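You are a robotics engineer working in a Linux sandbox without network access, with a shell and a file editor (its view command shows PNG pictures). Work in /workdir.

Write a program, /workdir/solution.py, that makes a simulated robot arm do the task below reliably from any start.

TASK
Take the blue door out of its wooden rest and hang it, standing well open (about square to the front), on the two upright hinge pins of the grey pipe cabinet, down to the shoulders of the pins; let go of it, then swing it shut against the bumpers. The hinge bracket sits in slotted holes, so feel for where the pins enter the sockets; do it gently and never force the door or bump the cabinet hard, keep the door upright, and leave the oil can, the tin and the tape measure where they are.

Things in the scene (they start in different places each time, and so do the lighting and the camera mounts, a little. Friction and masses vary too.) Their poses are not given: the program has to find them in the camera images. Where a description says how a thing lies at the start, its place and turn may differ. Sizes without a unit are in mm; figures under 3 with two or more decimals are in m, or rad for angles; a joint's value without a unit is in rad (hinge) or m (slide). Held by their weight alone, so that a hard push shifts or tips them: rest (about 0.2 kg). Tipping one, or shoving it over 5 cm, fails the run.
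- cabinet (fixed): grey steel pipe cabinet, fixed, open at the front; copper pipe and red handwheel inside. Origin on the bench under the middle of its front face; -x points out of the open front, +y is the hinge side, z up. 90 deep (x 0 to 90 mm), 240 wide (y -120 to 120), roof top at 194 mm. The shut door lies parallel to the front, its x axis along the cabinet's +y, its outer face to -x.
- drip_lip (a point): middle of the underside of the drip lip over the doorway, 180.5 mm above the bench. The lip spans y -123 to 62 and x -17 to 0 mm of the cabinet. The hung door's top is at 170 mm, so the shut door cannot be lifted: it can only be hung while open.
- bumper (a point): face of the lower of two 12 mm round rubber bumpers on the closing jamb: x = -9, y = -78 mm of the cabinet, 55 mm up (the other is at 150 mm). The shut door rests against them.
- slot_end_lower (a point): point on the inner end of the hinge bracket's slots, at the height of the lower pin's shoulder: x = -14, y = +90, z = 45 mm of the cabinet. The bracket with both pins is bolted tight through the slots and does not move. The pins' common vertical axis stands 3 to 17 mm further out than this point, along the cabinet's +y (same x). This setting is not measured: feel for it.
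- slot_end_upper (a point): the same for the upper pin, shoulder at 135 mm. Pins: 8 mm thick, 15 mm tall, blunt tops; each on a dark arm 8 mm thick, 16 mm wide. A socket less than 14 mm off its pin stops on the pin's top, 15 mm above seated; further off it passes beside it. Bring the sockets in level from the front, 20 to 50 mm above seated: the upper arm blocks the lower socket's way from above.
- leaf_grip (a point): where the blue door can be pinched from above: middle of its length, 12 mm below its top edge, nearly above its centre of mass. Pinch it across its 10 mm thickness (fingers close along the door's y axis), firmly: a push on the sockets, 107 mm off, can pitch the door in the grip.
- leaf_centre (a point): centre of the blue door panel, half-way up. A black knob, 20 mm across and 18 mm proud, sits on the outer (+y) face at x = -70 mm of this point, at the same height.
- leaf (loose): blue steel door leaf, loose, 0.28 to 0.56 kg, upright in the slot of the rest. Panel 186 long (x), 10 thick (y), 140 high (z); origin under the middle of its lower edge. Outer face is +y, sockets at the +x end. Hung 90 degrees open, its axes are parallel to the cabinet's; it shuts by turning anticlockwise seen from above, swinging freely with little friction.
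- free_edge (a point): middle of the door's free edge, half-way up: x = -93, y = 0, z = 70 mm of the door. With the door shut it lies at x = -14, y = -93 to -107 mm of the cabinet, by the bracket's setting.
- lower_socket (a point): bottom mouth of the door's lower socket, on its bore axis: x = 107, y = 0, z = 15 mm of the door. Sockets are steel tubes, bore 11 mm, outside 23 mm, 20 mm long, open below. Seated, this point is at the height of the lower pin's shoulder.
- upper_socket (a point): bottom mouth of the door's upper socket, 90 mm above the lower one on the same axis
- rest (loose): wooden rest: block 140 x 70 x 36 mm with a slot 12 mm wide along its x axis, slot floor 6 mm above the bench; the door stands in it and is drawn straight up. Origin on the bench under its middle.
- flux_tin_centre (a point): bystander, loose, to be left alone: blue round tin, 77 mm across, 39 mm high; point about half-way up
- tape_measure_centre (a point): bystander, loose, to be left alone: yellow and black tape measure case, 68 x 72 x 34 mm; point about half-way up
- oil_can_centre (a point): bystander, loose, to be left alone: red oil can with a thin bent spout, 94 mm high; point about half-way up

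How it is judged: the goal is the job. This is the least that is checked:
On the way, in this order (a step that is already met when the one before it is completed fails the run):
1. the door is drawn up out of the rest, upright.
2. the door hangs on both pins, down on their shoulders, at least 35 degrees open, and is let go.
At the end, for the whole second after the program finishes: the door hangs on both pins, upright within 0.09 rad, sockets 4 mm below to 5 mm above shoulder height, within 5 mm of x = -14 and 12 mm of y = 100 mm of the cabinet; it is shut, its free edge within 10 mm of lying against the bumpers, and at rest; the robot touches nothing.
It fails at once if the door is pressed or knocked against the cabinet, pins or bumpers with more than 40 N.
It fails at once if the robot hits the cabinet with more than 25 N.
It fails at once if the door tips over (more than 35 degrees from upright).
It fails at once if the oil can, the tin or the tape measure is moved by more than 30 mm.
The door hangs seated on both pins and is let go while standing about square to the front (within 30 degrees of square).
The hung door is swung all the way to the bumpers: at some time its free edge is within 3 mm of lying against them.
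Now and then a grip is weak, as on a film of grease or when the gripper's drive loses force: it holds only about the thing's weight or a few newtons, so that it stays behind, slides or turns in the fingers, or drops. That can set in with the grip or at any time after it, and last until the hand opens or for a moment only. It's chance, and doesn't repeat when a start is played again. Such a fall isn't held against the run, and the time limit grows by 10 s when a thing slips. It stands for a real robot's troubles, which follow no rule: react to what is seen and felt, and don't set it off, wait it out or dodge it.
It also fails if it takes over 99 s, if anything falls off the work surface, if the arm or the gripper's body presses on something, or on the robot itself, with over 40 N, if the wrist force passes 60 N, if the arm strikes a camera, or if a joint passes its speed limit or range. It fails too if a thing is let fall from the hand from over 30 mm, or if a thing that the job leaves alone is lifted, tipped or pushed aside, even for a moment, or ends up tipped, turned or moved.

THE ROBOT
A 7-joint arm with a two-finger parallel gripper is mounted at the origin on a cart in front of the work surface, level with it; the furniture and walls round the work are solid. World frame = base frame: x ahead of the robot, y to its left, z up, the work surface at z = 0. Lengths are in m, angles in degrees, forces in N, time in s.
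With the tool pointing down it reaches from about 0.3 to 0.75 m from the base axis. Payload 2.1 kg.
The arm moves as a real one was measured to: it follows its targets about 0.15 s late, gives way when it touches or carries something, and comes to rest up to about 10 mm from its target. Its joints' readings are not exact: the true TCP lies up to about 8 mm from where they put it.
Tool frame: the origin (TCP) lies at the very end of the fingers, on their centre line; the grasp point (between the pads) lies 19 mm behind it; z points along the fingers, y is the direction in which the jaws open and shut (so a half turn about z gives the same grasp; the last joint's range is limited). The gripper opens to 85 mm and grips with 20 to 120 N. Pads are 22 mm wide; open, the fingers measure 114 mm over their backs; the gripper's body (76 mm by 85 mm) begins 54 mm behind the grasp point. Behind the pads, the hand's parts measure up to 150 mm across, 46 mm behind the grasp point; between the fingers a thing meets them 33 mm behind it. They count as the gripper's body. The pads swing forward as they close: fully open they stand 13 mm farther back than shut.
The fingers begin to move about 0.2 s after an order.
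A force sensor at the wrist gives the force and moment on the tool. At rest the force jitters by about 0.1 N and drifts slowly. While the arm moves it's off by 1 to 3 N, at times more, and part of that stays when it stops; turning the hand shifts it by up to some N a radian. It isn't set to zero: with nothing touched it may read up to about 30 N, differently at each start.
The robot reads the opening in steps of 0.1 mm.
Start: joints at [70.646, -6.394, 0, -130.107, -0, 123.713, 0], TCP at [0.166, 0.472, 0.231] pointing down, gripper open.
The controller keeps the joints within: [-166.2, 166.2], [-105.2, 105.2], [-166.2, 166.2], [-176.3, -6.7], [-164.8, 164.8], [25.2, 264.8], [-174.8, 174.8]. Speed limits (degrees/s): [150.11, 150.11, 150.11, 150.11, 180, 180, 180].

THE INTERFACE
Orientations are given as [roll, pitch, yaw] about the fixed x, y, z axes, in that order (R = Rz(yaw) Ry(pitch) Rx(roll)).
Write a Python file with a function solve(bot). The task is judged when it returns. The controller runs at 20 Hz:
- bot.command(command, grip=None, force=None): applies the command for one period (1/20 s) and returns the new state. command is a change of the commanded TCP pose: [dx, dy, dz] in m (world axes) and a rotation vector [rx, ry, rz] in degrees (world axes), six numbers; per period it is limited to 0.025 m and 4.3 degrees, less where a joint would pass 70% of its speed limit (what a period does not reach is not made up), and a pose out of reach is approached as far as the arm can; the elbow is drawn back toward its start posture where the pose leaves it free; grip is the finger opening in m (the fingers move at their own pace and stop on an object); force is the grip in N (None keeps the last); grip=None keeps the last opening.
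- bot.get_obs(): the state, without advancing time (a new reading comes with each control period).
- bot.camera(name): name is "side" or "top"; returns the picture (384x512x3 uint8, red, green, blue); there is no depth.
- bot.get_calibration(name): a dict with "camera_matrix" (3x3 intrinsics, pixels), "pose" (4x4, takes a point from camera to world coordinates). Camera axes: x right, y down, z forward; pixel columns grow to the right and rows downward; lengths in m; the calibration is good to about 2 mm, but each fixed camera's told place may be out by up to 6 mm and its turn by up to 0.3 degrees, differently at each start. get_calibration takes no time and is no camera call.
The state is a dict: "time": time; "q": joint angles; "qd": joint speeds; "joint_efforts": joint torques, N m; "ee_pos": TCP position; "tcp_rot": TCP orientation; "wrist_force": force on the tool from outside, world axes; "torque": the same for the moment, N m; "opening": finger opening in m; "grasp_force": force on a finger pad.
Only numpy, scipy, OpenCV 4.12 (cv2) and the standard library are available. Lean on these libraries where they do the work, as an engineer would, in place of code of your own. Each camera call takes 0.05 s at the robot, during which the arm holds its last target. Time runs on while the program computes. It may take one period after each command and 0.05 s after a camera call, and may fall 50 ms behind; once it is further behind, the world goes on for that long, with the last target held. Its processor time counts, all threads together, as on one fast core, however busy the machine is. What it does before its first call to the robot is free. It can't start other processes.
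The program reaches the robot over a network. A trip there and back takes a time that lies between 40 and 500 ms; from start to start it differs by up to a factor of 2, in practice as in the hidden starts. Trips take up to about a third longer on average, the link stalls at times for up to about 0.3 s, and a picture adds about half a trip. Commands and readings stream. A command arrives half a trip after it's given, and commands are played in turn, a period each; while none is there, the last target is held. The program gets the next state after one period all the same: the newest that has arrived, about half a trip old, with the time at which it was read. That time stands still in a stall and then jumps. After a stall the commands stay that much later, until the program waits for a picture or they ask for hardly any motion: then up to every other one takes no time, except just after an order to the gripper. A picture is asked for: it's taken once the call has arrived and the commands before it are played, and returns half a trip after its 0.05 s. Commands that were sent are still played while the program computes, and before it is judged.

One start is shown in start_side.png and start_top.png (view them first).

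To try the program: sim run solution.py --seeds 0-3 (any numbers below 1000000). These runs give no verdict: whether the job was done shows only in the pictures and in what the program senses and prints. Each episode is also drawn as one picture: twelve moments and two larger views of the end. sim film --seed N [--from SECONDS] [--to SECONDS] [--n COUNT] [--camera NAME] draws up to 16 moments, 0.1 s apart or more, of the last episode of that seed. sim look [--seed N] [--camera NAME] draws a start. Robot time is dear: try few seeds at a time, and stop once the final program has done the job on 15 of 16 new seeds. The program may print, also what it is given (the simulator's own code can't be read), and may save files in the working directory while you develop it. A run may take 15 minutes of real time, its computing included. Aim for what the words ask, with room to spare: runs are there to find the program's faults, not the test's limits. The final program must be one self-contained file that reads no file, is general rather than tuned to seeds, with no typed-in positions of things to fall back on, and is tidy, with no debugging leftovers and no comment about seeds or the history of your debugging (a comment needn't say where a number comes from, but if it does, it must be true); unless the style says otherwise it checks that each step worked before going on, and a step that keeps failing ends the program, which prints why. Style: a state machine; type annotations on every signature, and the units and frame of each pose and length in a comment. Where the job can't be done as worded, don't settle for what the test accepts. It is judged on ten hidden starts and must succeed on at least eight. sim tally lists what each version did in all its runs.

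View /workdir/start_side.png

View /workdir/start_top.png

```bash
cd /workdir; ls -la; sim --help; sim run --help; sim look --help; sim film --help; python3 -V; nproc; python3 -c "import matplotlib, PIL"
```

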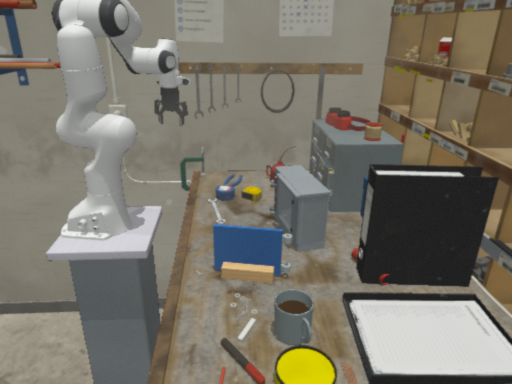

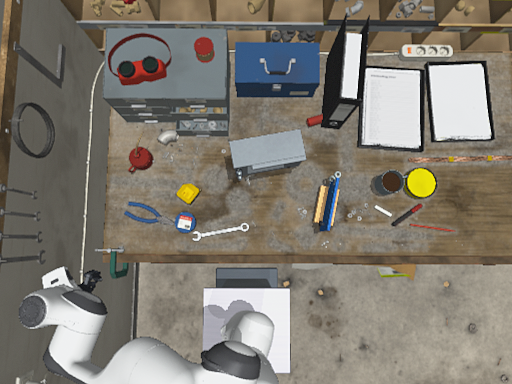

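```text
total 564
drwxr-xr-x  3 agent agent   4096 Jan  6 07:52 .
drwxr-xr-x 23 root  root    4096 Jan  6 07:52 ..
drwxr-xr-x  2 agent agent   4096 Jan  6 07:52 pics
-rw-r--r--  1 agent agent 258996 Jan  1  1970 start_side.png
-rw-r--r--  1 agent agent 299497 Jan  1  1970 start_top.png
usage: sim [-h] {run,look,film,tally} ...

positional arguments:
  {run,look,film,tally}

options:
  -h, --help            show this help message and exit
usage: sim run [-h] [--seeds SEEDS] [--film] program

positional arguments:
  program

options:
  -h, --help     show this help message and exit
  --seeds SEEDS
  --film
usage: sim look [-h] [--seed SEED] [--camera CAMERA]

options:
  -h, --help       show this help message and exit
  --seed SEED
  --camera CAMERA
usage: sim film [-h] [--seed SEED] [--from START] [--to STOP] [--n N]
                [--camera CAMERA]

options:
  -h, --help       show this help message and exit
  --seed SEED
  --from START
  --to STOP
  --n N
  --camera CAMERA
Python 3.13.15
4
Traceback (most recent call last):
  File "<string>", line 1, in <module>
    import matplotlib, PIL
ModuleNotFoundError: No module named 'matplotlib'
```

```bash
cd /workdir; for s in 0 1 2; do sim look --seed $s; done; sim look --seed 0 --camera top; ls -la pics; sim tally
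```

```text
picture: /workdir/pics/look_1.png
picture: /workdir/pics/look_2.png
picture: /workdir/pics/look_3.png
picture: /workdir/pics/look_4.png
total 1064
drwxr-xr-x 2 agent agent   4096 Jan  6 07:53 .
drwxr-xr-x 3 agent agent   4096 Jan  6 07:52 ..
-rw-r--r-- 1 agent agent 257003 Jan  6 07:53 look_1.png
-rw-r--r-- 1 agent agent 258357 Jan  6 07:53 look_2.png
-rw-r--r-- 1 agent agent 259496 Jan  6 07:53 look_3.png
-rw-r--r-- 1 agent agent 297301 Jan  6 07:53 look_4.png
no runs yet
```

```bash
cd /workdir; mkdir -p data dev; cat > dev/capture.py <<'E'
import numpy as np, cv2, pickle, glob, time
def solve(bot):
    d={}
    o=bot.get_obs(); d['obs']=o
    for n in ('side','top'):
        d[n]=bot.camera(n); d[n+'_cal']=bot.get_calibration(n)
        print(n, bot.get_obs()['time'])
    d['side2']=bot.camera('side')
    k=len(glob.glob('/workdir/data/cap_*.pkl'))
    import hashlib
    h=hashlib.md5(d['top'].tobytes()).hexdigest()[:6]
    pickle.dump(d,open('data/cap_%s.pkl'%h,'wb'))
    print(h,o, d['side_cal'], d['top_cal'])
E
time sim run dev/capture.py --seeds 0-3; ls -la data
```

```text
seed 0: ran (1.86 s)
  peaks (forces smoothed over 0.04 s; joint_speed as a share of its limit): {'wrist_N': 0.04, 'joint_speed': 0.0}
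  printed:
    side 0.15
    top 0.3333
    11ecfb {'time': 0.0, 'q': array([ 7.06442901e+01, -6.43688704e+00,  2.69147399e-03, -1.30160609e+02,
           -2.97210751e-06,  1.23702795e+02,  2.64855360e-03]), 'qd': array([-0.09096651, -0.05640606, -0.08493226, -0.00155297,  0.03786563,
            0.14470493, -0.00207292]), 'joint_efforts': array([-1.76517724e-02, -2.67317472e+01, -8.99425306e-02,  2.29265371e+01,
            6.60423914e-01,  2.42500039e+00, -1.21535555e-02]), 'ee_pos': array([0.16557395, 0.47140404, 0.23124951]), 'tcp_rot': array([1.79999695e+02, 2.09272338e-02, 7.06443176e+01]), 'wrist_force': array([  3.76388222,   7.31843508, -12.26375294]), 'torque': array([ 0.18258199, -0.23336547, -0.08526298]), 'grasp_force': 0.0, 'opening': 0.085386} {'camera_matrix': array([[384.15364034,   0.        , 252.8519721 ],
           [  0.        , 384.15364034, 186.74746368],
           [  0.        ,   0.        ,   1.        ]]), 'pose': array([[ 0.99720366, -0.0472565 ,  0.05789373,  0.40186206],
           [-0.07165871, -0.38477389,  0.92022502, -1.20372806],
           [-0.02121061, -0.92180035, -0.38708427,  0.63569166],
           [ 0.        ,  0.        ,  0.        ,  1.        ]])} {'camera_matrix': array([[383.73654698,   0.        , 249.19841468],
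           [  0.        , 383.73654698, 192.01756258],
           [  0.        ,   0.        ,   1.        ]]), 'pose': array([[ 0.00264506, -0.99175244,  0.12814095,  0.32756886],
           [-0.99999458, -0.00287461, -0.00160642,  0.02672012],
           [ 0.00196152, -0.128136  , -0.99175467,  1.43063241],
           [ 0.        ,  0.        ,  0.        ,  1.        ]])}
seed 1: ran (1.92 s)
  peaks (forces smoothed over 0.04 s; joint_speed as a share of its limit): {'wrist_N': 0.04, 'joint_speed': 0.0}
  printed:
    side 0.1583
    top 0.3583
    622c1f {'time': 0.0, 'q': array([ 7.06459900e+01, -6.43532924e+00,  3.20915493e-04, -1.30162301e+02,
            4.77207868e-04,  1.23707291e+02, -7.11276774e-04]), 'qd': array([-0.07706759, -0.0211078 ,  0.09640606,  0.08067232,  0.04979655,
            0.07255872,  0.02515758]), 'joint_efforts': array([-1.51959926e-02, -2.67134739e+01, -8.11578728e-02,  2.29482895e+01,
            6.76701568e-01,  2.43201863e+00, -1.24396668e-02]), 'ee_pos': array([0.16557966, 0.47140912, 0.23122944]), 'tcp_rot': array([-1.79999639e+02,  1.96809046e-02,  7.06467553e+01]), 'wrist_force': array([ 1.11311328, -6.91680617, -3.16075375]), 'torque': array([-0.07629131,  0.01566132, -0.07859688]), 'grasp_force': 0.0, 'opening': 0.085386} {'camera_matrix': array([[384.15364034,   0.        , 252.8519721 ],
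           [  0.        , 384.15364034, 186.74746368],
           [  0.        ,   0.        ,   1.        ]]), 'pose': array([[ 0.99844543, -0.03224907,  0.04546113,  0.41944436],
           [-0.05477484, -0.41673696,  0.90737535, -1.19873646],
           [-0.01031668, -0.9084549 , -0.41785555,  0.65889422],
           [ 0.        ,  0.        ,  0.        ,  1.        ]])} {'camera_matrix': array([[383.73654698,   0.        , 249.19841468],
           [  0.        , 383.73654698, 192.01756258],
           [  0.        ,   0.        ,   1.        ]]), 'pose': array([[-0.01921906, -0.99442366,  0.10369289,  0.32734509],
           [-0.99980465,  0.01863661, -0.00658307,  0.01602952],
           [ 0.00461388, -0.10379916, -0.99458758,  1.42614866],
           [ 0.        ,  0.        ,  0.        ,  1.        ]])}
seed 2: ran (1.87 s)
  peaks (forces smoothed over 0.04 s; joint_speed as a share of its limit): {'wrist_N': 0.04, 'joint_speed': 0.0}
  printed:
    side 0.1417
    top 0.3333
    dbf29a {'time': 0.0, 'q': array([ 7.06482779e+01, -6.43527105e+00,  1.41417484e-03, -1.30160768e+02,
           -1.37216211e-03,  1.23708655e+02,  4.21555582e-04]), 'qd': array([ 0.06333045,  0.01681489,  0.05074426, -0.07084538,  0.03806328,
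            0.02406124, -0.00422301]), 'joint_efforts': array([-1.79814304e-02, -2.67302467e+01, -1.08468815e-01,  2.29263378e+01,
            6.65430089e-01,  2.42624057e+00, -3.19190552e-02]), 'ee_pos': array([0.16556366, 0.47143376, 0.23124315]), 'tcp_rot': array([1.79998700e+02, 1.68418971e-02, 7.06500231e+01]), 'wrist_force': array([ -0.28066249,  -2.68512315, -10.50843466]), 'torque': array([ 0.08780918,  0.15064795, -0.04223019]), 'grasp_force': 0.0, 'opening': 0.085386} {'camera_matrix': array([[384.15364034,   0.        , 252.8519721 ],
           [  0.        , 384.15364034, 186.74746368],
           [  0.        ,   0.        ,   1.        ]]), 'pose': array([[ 0.99786733, -0.03846804,  0.05273512,  0.42452343],
           [-0.06346773, -0.38301551,  0.92155899, -1.20378911],
           [-0.0152522 , -0.92294059, -0.38464015,  0.6539813 ],
           [ 0.        ,  0.        ,  0.        ,  1.        ]])} {'camera_matrix': array([[383.73654698,   0.        , 249.19841468],
           [  0.        , 383.73654698, 192.01756258],
           [  0.        ,   0.        ,   1.        ]]), 'pose': array([[-0.02924887, -0.99178865,  0.12449814,  0.31361701],
           [-0.99955103,  0.02983045,  0.0028094 ,  0.00850496],
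           [-0.00650017, -0.12436007, -0.99221586,  1.45501763],
           [ 0.        ,  0.        ,  0.        ,  1.        ]])}
seed 3: ran (1.93 s)
  peaks (forces smoothed over 0.04 s; joint_speed as a share of its limit): {'wrist_N': 0.04, 'joint_speed': 0.0}
  printed:
    side 0.1667
    top 0.375
    6b478a {'time': 0.0, 'q': array([ 7.06466293e+01, -6.43557691e+00, -2.83601315e-04, -1.30160961e+02,
            2.76499341e-03,  1.23706395e+02,  9.57559106e-04]), 'qd': array([ 0.01371711,  0.03557359, -0.02497276, -0.04871539, -0.00798522,
           -0.05741935, -0.0166179 ]), 'joint_efforts': array([ 5.70766580e-04, -2.67224434e+01, -9.89285089e-02,  2.29096497e+01,
            6.64955016e-01,  2.43684687e+00, -8.62594387e-03]), 'ee_pos': array([0.16557426, 0.47141737, 0.23124083]), 'tcp_rot': array([-1.79997669e+02,  1.89886606e-02,  7.06438555e+01]), 'wrist_force': array([ 3.43607849, -0.04670957,  0.25663814]), 'torque': array([-0.00128482, -0.04878558, -0.02954877]), 'grasp_force': 0.0, 'opening': 0.085386} {'camera_matrix': array([[384.15364034,   0.        , 252.8519721 ],
           [  0.        , 384.15364034, 186.74746368],
           [  0.        ,   0.        ,   1.        ]]), 'pose': array([[ 9.97686488e-01, -1.02020237e-03,  6.79752296e-02,
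             4.01476046e-01],
           [-6.26089434e-02, -4.03421736e-01,  9.12869664e-01,
            -1.20624584e+00],
           [ 2.64913733e-02, -9.15013586e-01, -4.02552288e-01,
             6.50677803e-01],
           [ 0.00000000e+00,  0.00000000e+00,  0.00000000e+00,
             1.00000000e+00]])} {'camera_matrix': array([[383.73654698,   0.        , 249.19841468],
           [  0.        , 383.73654698, 192.01756258],
           [  0.        ,   0.        ,   1.        ]]), 'pose': array([[-0.01244592, -0.99372741,  0.11113477,  0.32886732],
           [-0.99991441,  0.01281717,  0.00262671,  0.00807884],
           [-0.00403466, -0.11109257, -0.99380187,  1.44993454],
           [ 0.        ,  0.        ,  0.        ,  1.        ]])}
4 run
total 6936
drwxr-xr-x 2 agent agent    4096 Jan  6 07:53 .
drwxr-xr-x 5 agent agent    4096 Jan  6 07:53 ..
-rw-r--r-- 1 agent agent 1770988 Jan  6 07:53 cap_11ecfb.pkl
-rw-r--r-- 1 agent agent 1770988 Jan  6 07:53 cap_622c1f.pkl
-rw-r--r-- 1 agent agent 1770988 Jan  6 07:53 cap_6b478a.pkl
-rw-r--r-- 1 agent agent 1770988 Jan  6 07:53 cap_dbf29a.pkl

real	0m5.813s
user	0m0.033s
sys	0m0.000s
```

```bash
cd /workdir; mv data/cap_11ecfb.pkl data/s0.pkl; mv data/cap_622c1f.pkl data/s1.pkl; mv data/cap_dbf29a.pkl data/s2.pkl; mv data/cap_6b478a.pkl data/s3.pkl
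sed -i 's/print(h,o.*/print("HASH",h)/; /print(n, bot/d' dev/capture.py
sim run dev/capture.py --seeds 4-15 > /tmp/o.txt; awk '/^seed/{s=$2; sub(":","",s)} /HASH/{print "mv data/cap_"$2".pkl data/s"s".pkl"}' /tmp/o.txt | sh; ls data
cat > dev/mont.py <<'E'
import pickle,cv2,numpy as np
for cam,(x0,y0,x1,y1) in (('top',(110,90,400,280)),('side',(140,130,400,320))):
    t=[cv2.resize(pickle.load(open(f'data/s{s}.pkl','rb'))[cam][y0:y1,x0:x1,::-1],None,fx=1.6,fy=1.6,interpolation=cv2.INTER_CUBIC) for s in range(16)]
    cv2.imwrite(f'/tmp/m_{cam}.png',np.vstack([np.hstack(t[i*4:i*4+4]) for i in range(4)]))
E
python3 dev/mont.py
```

View /tmp/m_top.png

View /tmp/m_side.png

```text
s0.pkl
s1.pkl
s10.pkl
s11.pkl
s12.pkl
s13.pkl
s14.pkl
s15.pkl
s2.pkl
s3.pkl
s4.pkl
s5.pkl
s6.pkl
s7.pkl
s8.pkl
s9.pkl
```

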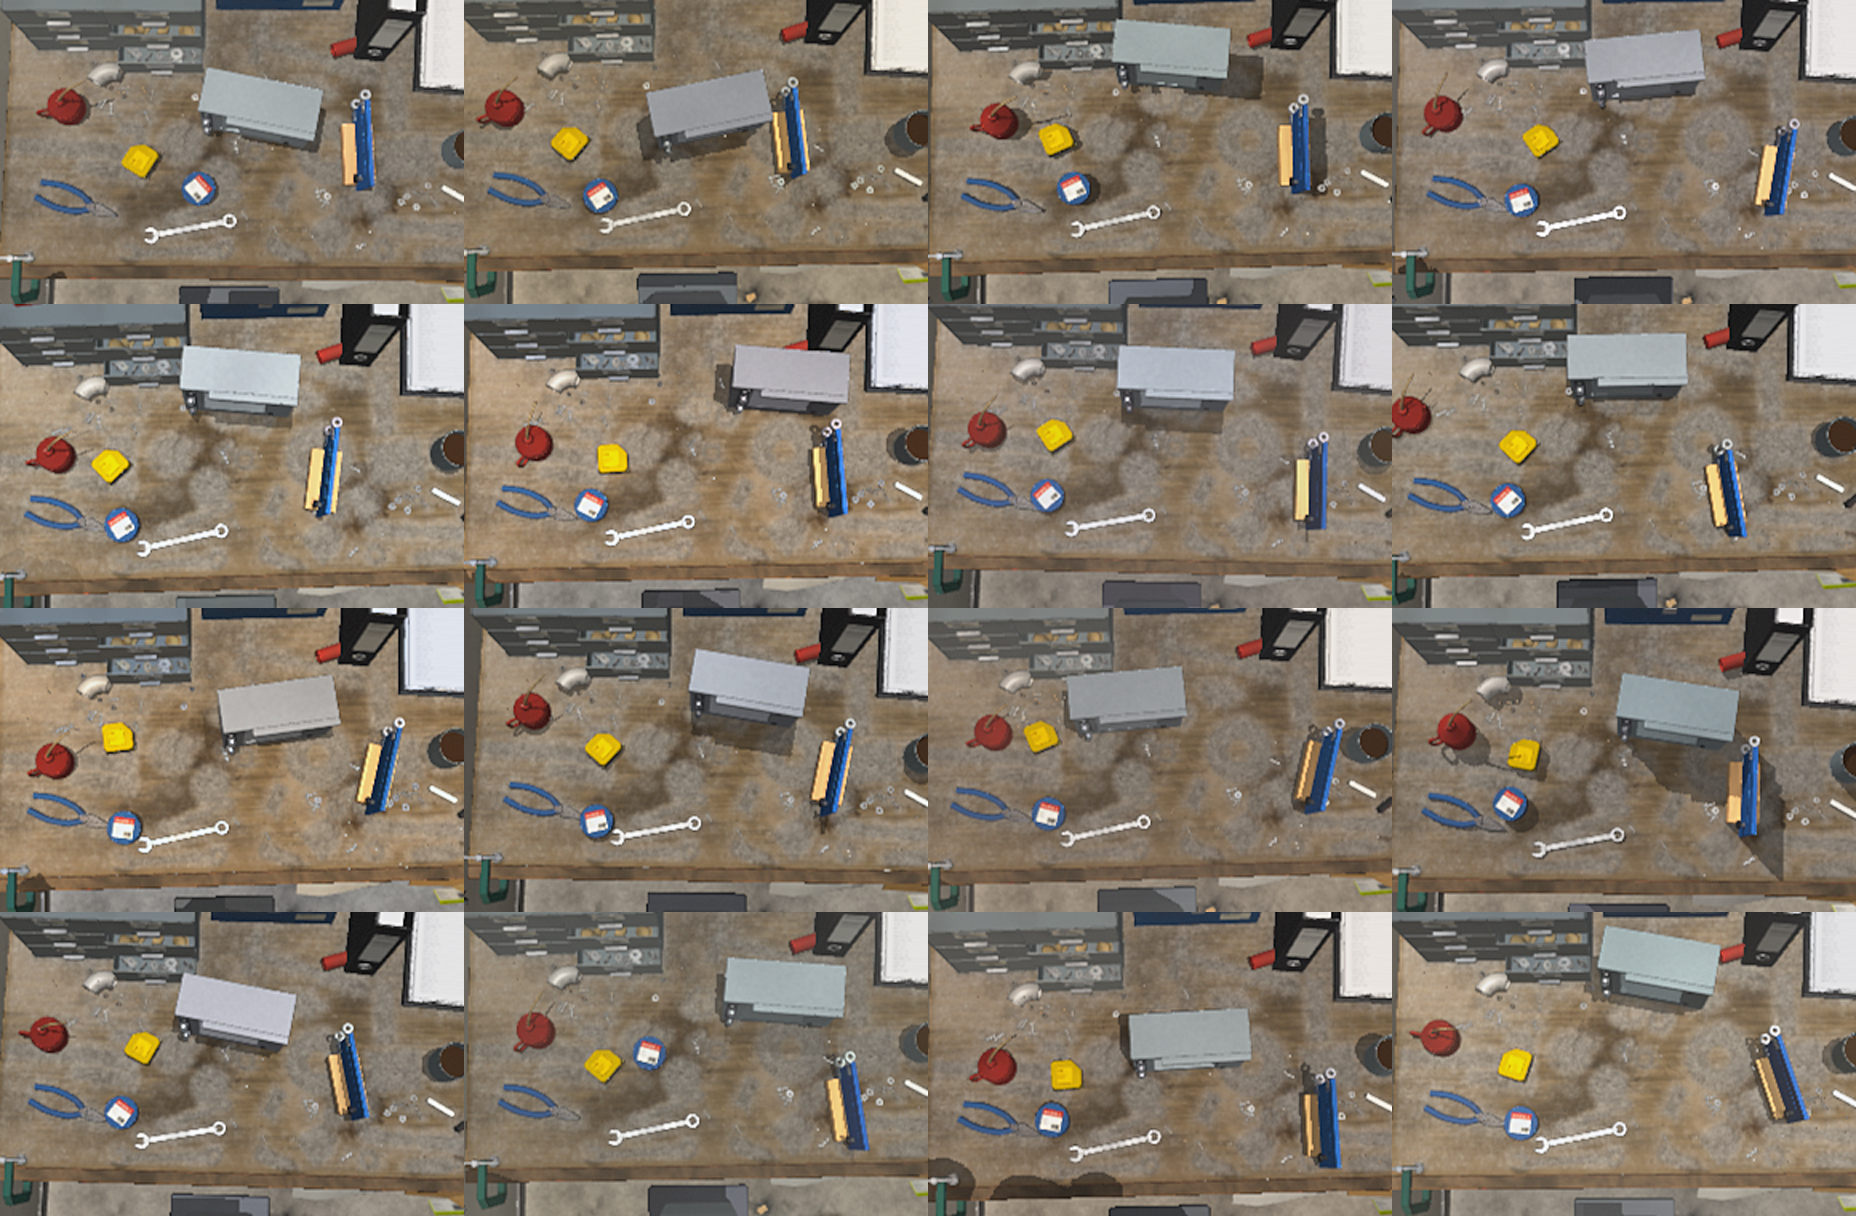

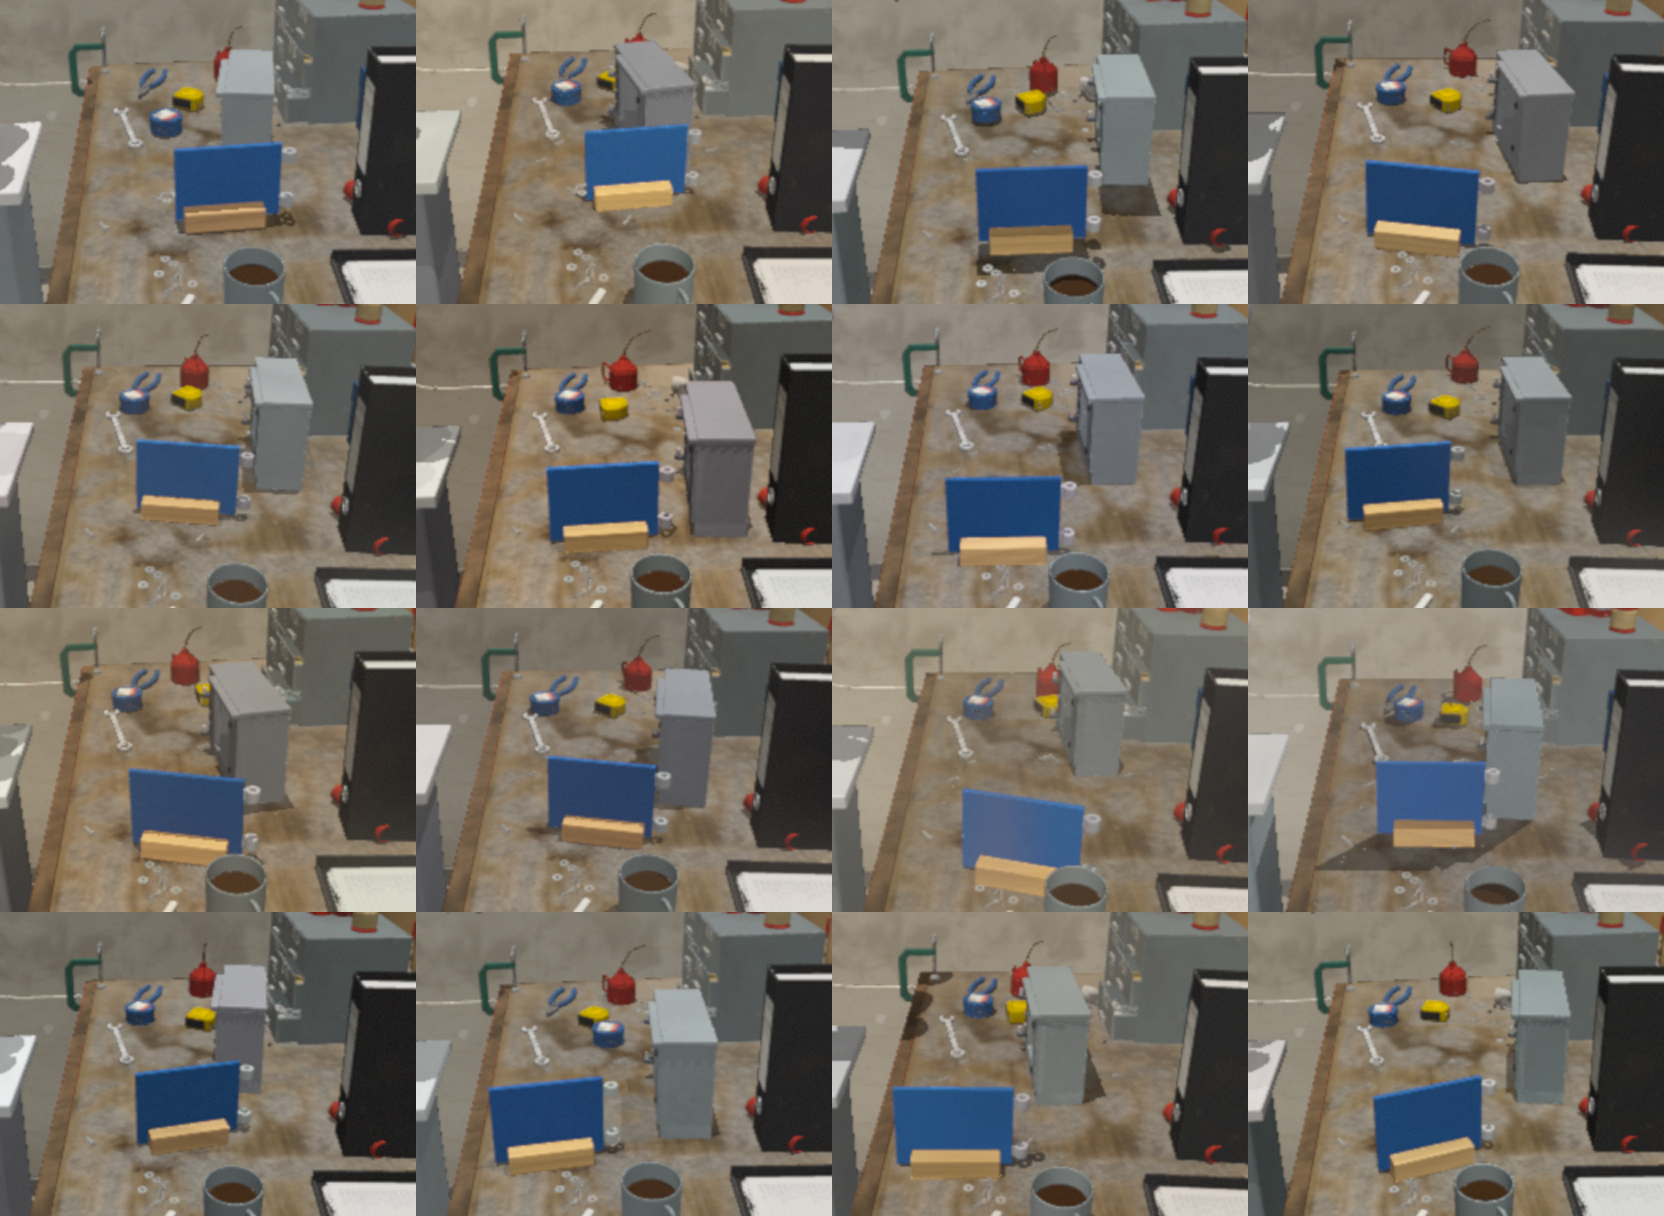

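```bash
cd /workdir; cat > dev/zoom.py <<'E'
import pickle,cv2,numpy as np
def crop(s,cam,c,w,h,f):
    im=pickle.load(open(f'data/s{s}.pkl','rb'))[cam]
    return cv2.resize(im[c[1]-h//2:c[1]+h//2,c[0]-w//2:c[0]+w//2,::-1],None,fx=f,fy=f,interpolation=cv2.INTER_CUBIC)
a=np.hstack([crop(4,'top',(280,158),140,130,6),crop(8,'top',(305,170),140,130,6)])
b=np.hstack([crop(4,'side',(285,215),140,130,6),crop(8,'side',(275,225),140,130,6)])
cv2.imwrite('/tmp/z.png',np.vstack([a,b]))
E
python3 dev/zoom.py
```

View /tmp/z.png

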